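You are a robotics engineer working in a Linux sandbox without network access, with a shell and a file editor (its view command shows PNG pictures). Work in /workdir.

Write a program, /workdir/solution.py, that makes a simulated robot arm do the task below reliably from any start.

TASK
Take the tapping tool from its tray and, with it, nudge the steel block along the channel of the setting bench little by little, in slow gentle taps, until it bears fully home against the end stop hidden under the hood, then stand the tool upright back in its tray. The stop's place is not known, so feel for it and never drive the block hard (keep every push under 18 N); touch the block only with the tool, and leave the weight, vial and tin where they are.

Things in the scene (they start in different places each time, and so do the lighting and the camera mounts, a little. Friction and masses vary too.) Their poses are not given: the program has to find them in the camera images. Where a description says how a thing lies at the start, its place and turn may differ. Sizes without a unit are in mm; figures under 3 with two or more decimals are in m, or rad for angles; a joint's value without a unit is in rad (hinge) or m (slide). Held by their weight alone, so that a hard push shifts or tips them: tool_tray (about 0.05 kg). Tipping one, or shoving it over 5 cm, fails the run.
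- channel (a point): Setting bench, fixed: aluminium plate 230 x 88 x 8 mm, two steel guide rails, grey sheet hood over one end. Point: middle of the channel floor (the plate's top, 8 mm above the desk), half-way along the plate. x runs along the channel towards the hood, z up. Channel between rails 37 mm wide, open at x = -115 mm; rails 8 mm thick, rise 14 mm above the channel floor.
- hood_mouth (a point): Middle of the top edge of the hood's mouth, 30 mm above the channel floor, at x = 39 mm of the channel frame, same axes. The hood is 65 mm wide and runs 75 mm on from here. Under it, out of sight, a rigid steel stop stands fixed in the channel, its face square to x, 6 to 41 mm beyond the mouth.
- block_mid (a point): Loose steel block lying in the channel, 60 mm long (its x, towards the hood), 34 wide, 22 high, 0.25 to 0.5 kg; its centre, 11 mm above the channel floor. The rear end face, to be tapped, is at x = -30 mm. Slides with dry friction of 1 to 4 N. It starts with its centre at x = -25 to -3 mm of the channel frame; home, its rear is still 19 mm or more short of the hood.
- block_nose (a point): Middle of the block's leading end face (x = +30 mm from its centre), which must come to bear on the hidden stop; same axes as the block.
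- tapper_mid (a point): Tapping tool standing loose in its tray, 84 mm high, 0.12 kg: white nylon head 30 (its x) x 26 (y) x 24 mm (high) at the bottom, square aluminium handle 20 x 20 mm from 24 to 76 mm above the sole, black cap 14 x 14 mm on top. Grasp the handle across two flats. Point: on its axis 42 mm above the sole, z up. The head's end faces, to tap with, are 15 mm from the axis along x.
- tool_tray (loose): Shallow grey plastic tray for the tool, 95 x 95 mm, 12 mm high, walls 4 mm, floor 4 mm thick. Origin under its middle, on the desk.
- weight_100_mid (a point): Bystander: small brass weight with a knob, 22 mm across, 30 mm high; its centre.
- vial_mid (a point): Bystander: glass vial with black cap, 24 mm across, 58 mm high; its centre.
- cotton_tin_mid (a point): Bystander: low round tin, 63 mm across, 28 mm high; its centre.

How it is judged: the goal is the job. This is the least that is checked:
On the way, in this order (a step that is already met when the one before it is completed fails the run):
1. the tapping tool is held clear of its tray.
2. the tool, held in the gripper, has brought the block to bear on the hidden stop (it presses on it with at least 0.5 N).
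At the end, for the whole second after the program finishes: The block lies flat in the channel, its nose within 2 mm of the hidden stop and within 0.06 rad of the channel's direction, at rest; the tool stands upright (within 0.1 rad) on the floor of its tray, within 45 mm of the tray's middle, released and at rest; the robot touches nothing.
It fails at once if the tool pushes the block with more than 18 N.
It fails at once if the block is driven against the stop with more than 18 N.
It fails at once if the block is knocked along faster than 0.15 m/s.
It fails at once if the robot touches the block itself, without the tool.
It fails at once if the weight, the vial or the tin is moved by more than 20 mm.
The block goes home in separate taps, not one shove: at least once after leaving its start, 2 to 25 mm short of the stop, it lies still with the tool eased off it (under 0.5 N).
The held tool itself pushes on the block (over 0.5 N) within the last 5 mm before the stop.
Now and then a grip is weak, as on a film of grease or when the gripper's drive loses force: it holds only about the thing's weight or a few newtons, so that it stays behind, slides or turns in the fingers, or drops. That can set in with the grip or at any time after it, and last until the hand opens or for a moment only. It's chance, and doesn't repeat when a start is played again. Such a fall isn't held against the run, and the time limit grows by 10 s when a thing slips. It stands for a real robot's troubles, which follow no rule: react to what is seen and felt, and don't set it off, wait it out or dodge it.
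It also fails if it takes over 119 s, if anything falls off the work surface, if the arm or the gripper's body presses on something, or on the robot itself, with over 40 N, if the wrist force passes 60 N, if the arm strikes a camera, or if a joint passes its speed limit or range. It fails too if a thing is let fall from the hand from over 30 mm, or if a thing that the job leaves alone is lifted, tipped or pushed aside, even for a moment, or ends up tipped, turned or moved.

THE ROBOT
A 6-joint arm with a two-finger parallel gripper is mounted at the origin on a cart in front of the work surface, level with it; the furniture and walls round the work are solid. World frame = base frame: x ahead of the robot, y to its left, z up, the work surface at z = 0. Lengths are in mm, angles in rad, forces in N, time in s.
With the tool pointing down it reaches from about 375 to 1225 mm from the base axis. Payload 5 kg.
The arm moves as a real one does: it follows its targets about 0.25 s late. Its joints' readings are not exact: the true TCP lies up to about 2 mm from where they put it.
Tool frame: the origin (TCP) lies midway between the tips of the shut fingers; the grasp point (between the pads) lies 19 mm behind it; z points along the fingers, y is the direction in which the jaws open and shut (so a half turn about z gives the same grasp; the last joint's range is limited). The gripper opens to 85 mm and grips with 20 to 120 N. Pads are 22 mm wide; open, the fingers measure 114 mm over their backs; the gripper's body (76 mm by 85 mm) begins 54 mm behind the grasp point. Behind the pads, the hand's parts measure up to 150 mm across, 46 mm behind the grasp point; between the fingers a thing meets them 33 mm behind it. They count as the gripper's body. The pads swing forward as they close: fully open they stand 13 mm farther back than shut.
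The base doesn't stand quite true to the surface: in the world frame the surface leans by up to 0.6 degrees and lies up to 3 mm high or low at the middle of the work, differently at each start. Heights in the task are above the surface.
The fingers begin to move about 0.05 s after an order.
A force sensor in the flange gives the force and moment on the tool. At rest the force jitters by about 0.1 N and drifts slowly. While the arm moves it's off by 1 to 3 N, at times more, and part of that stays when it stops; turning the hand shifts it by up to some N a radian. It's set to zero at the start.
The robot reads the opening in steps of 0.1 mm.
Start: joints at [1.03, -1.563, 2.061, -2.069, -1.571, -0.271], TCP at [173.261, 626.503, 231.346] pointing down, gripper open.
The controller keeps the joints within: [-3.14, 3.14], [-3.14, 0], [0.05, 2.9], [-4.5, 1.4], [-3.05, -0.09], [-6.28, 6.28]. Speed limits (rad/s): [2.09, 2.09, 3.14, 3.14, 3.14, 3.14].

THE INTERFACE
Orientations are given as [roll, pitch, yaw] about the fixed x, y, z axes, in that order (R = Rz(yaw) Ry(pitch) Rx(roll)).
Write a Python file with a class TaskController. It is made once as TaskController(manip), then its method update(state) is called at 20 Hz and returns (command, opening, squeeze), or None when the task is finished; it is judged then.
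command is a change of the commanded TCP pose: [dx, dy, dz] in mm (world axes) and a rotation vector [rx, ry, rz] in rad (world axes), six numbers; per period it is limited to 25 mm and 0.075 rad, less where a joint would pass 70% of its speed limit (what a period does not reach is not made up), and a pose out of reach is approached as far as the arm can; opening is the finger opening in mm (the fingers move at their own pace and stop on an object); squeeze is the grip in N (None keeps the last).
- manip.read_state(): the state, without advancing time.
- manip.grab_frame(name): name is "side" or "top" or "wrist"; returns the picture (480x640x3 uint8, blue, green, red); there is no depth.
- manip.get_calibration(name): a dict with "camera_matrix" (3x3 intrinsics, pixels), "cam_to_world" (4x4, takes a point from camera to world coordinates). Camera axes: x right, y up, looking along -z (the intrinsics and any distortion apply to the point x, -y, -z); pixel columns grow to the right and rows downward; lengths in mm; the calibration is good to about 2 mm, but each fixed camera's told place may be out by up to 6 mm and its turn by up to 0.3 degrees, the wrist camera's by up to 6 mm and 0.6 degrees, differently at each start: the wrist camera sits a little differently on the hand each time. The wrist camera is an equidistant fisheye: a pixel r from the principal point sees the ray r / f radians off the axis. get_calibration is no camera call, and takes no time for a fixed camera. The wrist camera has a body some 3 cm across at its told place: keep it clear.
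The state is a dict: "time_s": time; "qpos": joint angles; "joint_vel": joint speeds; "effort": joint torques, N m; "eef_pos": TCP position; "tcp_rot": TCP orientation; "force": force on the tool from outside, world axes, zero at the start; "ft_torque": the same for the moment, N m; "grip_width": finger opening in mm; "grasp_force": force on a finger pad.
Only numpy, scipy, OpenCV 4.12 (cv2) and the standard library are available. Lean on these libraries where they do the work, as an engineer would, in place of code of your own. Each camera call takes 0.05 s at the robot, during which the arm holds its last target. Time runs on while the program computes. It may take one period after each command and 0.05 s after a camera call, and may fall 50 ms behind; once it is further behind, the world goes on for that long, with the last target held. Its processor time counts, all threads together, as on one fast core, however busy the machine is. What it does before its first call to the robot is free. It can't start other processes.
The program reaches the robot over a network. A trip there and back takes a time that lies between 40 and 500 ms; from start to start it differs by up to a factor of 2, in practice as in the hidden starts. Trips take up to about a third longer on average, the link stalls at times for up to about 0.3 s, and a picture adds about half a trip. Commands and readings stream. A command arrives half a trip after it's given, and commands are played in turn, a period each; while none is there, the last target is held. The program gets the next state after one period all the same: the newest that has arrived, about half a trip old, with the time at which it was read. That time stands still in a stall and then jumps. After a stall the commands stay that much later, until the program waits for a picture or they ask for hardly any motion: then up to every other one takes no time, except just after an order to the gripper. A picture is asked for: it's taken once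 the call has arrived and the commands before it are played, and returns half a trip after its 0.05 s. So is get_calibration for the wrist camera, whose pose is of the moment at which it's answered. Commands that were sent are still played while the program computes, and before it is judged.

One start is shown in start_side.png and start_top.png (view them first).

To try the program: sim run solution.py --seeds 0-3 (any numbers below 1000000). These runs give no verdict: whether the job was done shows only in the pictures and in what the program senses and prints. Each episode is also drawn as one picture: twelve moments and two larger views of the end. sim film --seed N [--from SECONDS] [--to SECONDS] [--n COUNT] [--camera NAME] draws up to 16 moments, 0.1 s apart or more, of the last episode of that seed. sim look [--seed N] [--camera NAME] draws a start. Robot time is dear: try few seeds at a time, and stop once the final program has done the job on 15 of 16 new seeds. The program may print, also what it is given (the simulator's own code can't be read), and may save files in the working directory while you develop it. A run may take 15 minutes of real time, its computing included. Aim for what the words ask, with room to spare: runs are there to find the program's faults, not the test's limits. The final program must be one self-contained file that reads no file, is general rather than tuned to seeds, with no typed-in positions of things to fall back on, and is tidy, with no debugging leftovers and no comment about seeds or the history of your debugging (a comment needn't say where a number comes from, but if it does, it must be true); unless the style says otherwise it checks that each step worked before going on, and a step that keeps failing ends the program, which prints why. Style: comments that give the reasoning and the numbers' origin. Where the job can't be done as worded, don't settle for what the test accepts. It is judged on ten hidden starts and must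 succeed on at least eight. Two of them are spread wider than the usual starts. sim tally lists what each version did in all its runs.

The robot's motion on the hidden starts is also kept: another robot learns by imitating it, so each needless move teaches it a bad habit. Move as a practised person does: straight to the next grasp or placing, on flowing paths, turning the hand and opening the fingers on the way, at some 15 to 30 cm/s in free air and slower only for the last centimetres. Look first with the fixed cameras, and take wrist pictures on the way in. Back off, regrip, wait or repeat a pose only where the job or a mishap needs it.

View /workdir/start_side.png

View /workdir/start_top.png

```bash
cd /workdir; ls -la; sim --help; sim run --help; sim look --help; sim film --help; nproc; python3 -V
```

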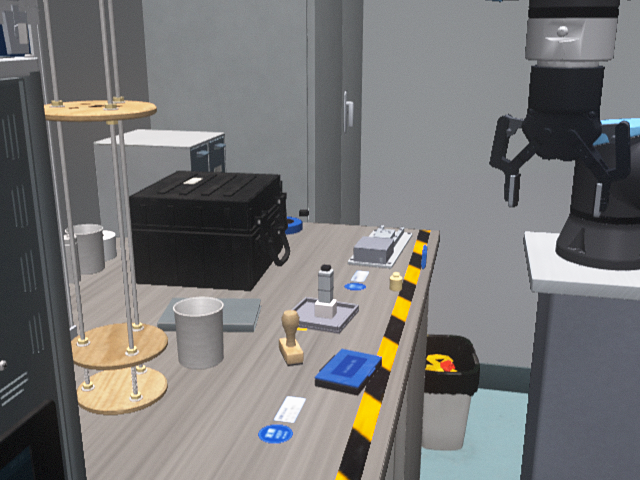

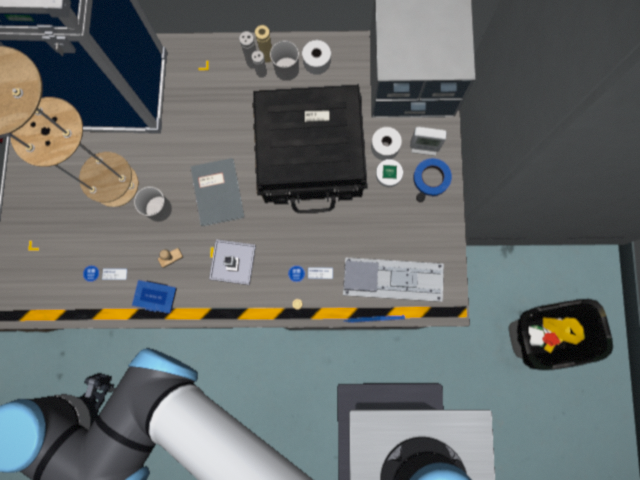

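```text
total 868
drwxr-xr-x  3 agent agent   4096 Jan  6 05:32 .
drwxr-xr-x 23 root  root    4096 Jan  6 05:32 ..
drwxr-xr-x  2 agent agent   4096 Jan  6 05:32 pics
-rw-r--r--  1 agent agent 480777 Jan  1  1970 start_side.png
-rw-r--r--  1 agent agent 390186 Jan  1  1970 start_top.png
usage: sim [-h] {run,look,film,tally} ...

positional arguments:
  {run,look,film,tally}

options:
  -h, --help            show this help message and exit
usage: sim run [-h] [--seeds SEEDS] [--film] program

positional arguments:
  program

options:
  -h, --help     show this help message and exit
  --seeds SEEDS
  --film
usage: sim look [-h] [--seed SEED] [--camera CAMERA]

options:
  -h, --help       show this help message and exit
  --seed SEED
  --camera CAMERA
usage: sim film [-h] [--seed SEED] [--from START] [--to STOP] [--n N]
                [--camera CAMERA]

options:
  -h, --help       show this help message and exit
  --seed SEED
  --from START
  --to STOP
  --n N
  --camera CAMERA
4
Python 3.13.15
```

```bash
cd /workdir; ls pics; for s in 0 1 2; do sim look --seed $s; done; sim look --seed 0 --camera wrist; ls pics; python3 -c "import cv2,scipy,numpy;print(cv2.__version__,scipy.__version__,numpy.__version__)"; pip list 2>/dev/null
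```

```text
picture: /workdir/pics/look_1.png
picture: /workdir/pics/look_2.png
picture: /workdir/pics/look_3.png
picture: /workdir/pics/look_4.png
look_1.png
look_2.png
look_3.png
look_4.png
4.12.0 1.16.1 2.3.5
```

View /workdir/pics/look_1.png

View /workdir/pics/look_2.png

View /workdir/pics/look_3.png

View /workdir/pics/look_4.png

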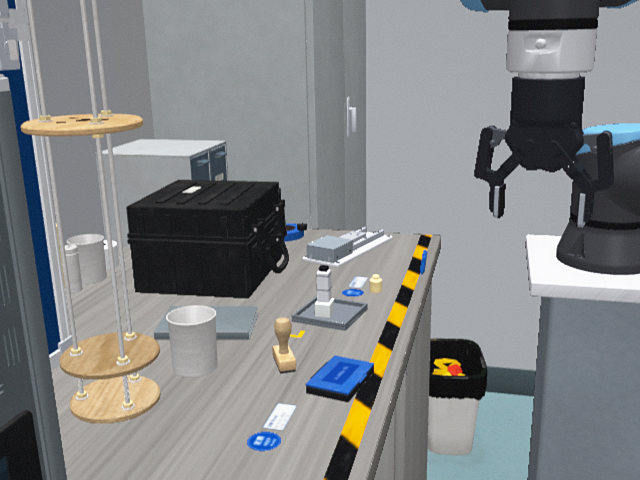

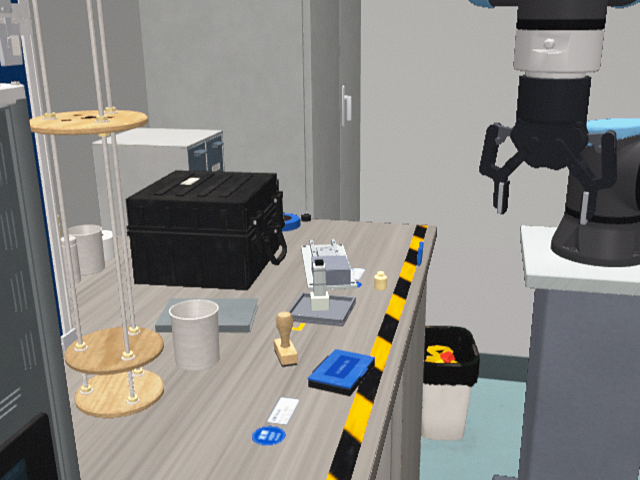

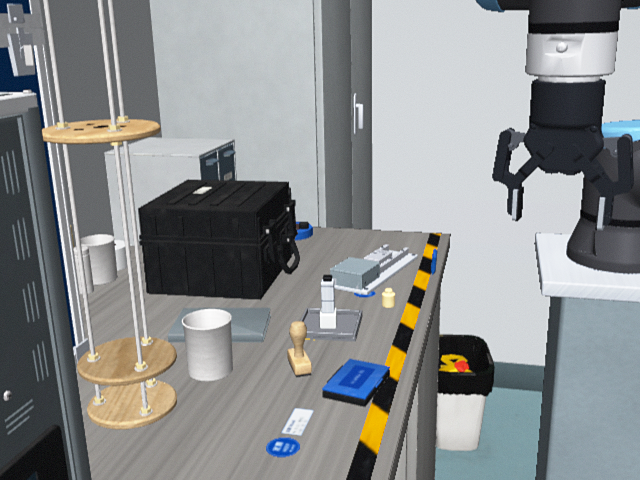

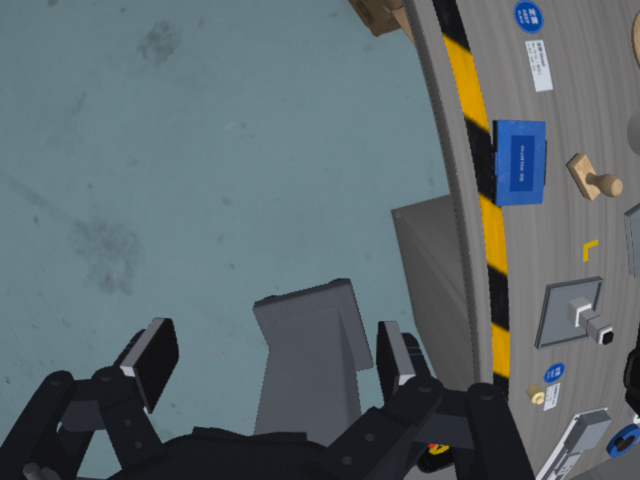

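```bash
cd /workdir; mkdir -p dev data; cat > dev/cap0.py <<'E'
import numpy as np, cv2, pickle, time, os
np.set_printoptions(precision=4, suppress=True)
class TaskController:
    def __init__(s, m):
        s.m=m
    def update(s, st):
        d={}
        print(st)
        for n in ("top","side","wrist"):
            t=time.time()
            d[n]=(s.m.grab_frame(n), s.m.get_calibration(n))
            print(n,d[n][1], s.m.read_state()["time_s"])
        d['st']=st
        k=len([f for f in os.listdir('/workdir/data') if f.startswith('c0_')])
        pickle.dump(d,open(f'/workdir/data/c0_{k}.pkl','wb'))
        return None
E
sim run dev/cap0.py --seeds 0; ls data pics
for s in $(seq 0 15); do sim look --seed $s --camera top; done
```

```text
seed 0: ran (2.89 s)
  peaks (forces smoothed over 0.04 s; joint_speed as a share of its limit): {'wrist_N': 0.06, 'joint_speed': 0.0}
  printed:
    {'time_s': 0.0, 'qpos': array([ 1.03  , -1.5633,  2.0612, -2.0688, -1.5708, -0.2711]), 'joint_vel': array([ 0.0006, -0.0002, -0.0017, -0.    , -0.0021,  0.0002]), 'effort': array([  0.0733, -42.1578, -41.3629,  -4.1685,  -0.0122,   0.0266]), 'eef_pos': array([173.2611, 626.4748, 231.3252]), 'tcp_rot': array([ 3.1416, -0.0001,  1.301 ]), 'force': array([0., 0., 0.]), 'ft_torque': array([-0.    , -0.0005,  0.0003]), 'grasp_force': 0.0, 'grip_width': 85.41}
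    top {'camera_matrix': array([[592.915 ,   0.    , 321.5631],
           [  0.    , 592.915 , 245.1525],
           [  0.    ,   0.    ,   1.    ]]), 'cam_to_world': array([[   0.0026,    0.9847,   -0.1744,  318.5512],
           [  -1.    ,    0.002 ,   -0.0037,  211.6141],
           [  -0.0033,    0.1744,    0.9847, 1356.8078],
           [   0.    ,    0.    ,    0.    ,    1.    ]])} 0.2667
    side {'camera_matrix': array([[696.8393,   0.    , 327.5681],
           [  0.    , 696.8393, 240.028 ],
           [  0.    ,   0.    ,   1.    ]]), 'cam_to_world': array([[  -0.9717,    0.0562,   -0.2294,  222.8414],
           [  -0.2357,   -0.2916,    0.927 , 1426.3957],
           [  -0.0148,    0.9549,    0.2966,  456.6428],
           [   0.    ,    0.    ,    0.    ,    1.    ]])} 0.7667
    wrist {'camera_matrix': array([[371.6483,   0.    , 320.9737],
           [  0.    , 371.6483, 239.6499],
           [  0.    ,   0.    ,   1.    ]]), 'cam_to_world': array([[  0.9636,   0.2527,   0.0871, 216.9748],
           [ -0.2673,   0.9112,   0.3135, 701.1125],
           [ -0.0001,  -0.3254,   0.9456, 373.6668],
           [  0.    ,   0.    ,   0.    ,   1.    ]])} 1.4667
1 run
data:
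c0_0.pkl

pics:
look_1.png
look_2.png
look_3.png
look_4.png
picture: /workdir/pics/look_5.png
picture: /workdir/pics/look_6.png
picture: /workdir/pics/look_7.png
picture: /workdir/pics/look_8.png
picture: /workdir/pics/look_9.png
picture: /workdir/pics/look_10.png
picture: /workdir/pics/look_11.png
picture: /workdir/pics/look_12.png
picture: /workdir/pics/look_13.png
picture: /workdir/pics/look_14.png
picture: /workdir/pics/look_15.png
picture: /workdir/pics/look_16.png
picture: /workdir/pics/look_17.png
picture: /workdir/pics/look_18.png
picture: /workdir/pics/look_19.png
picture: /workdir/pics/look_20.png
```

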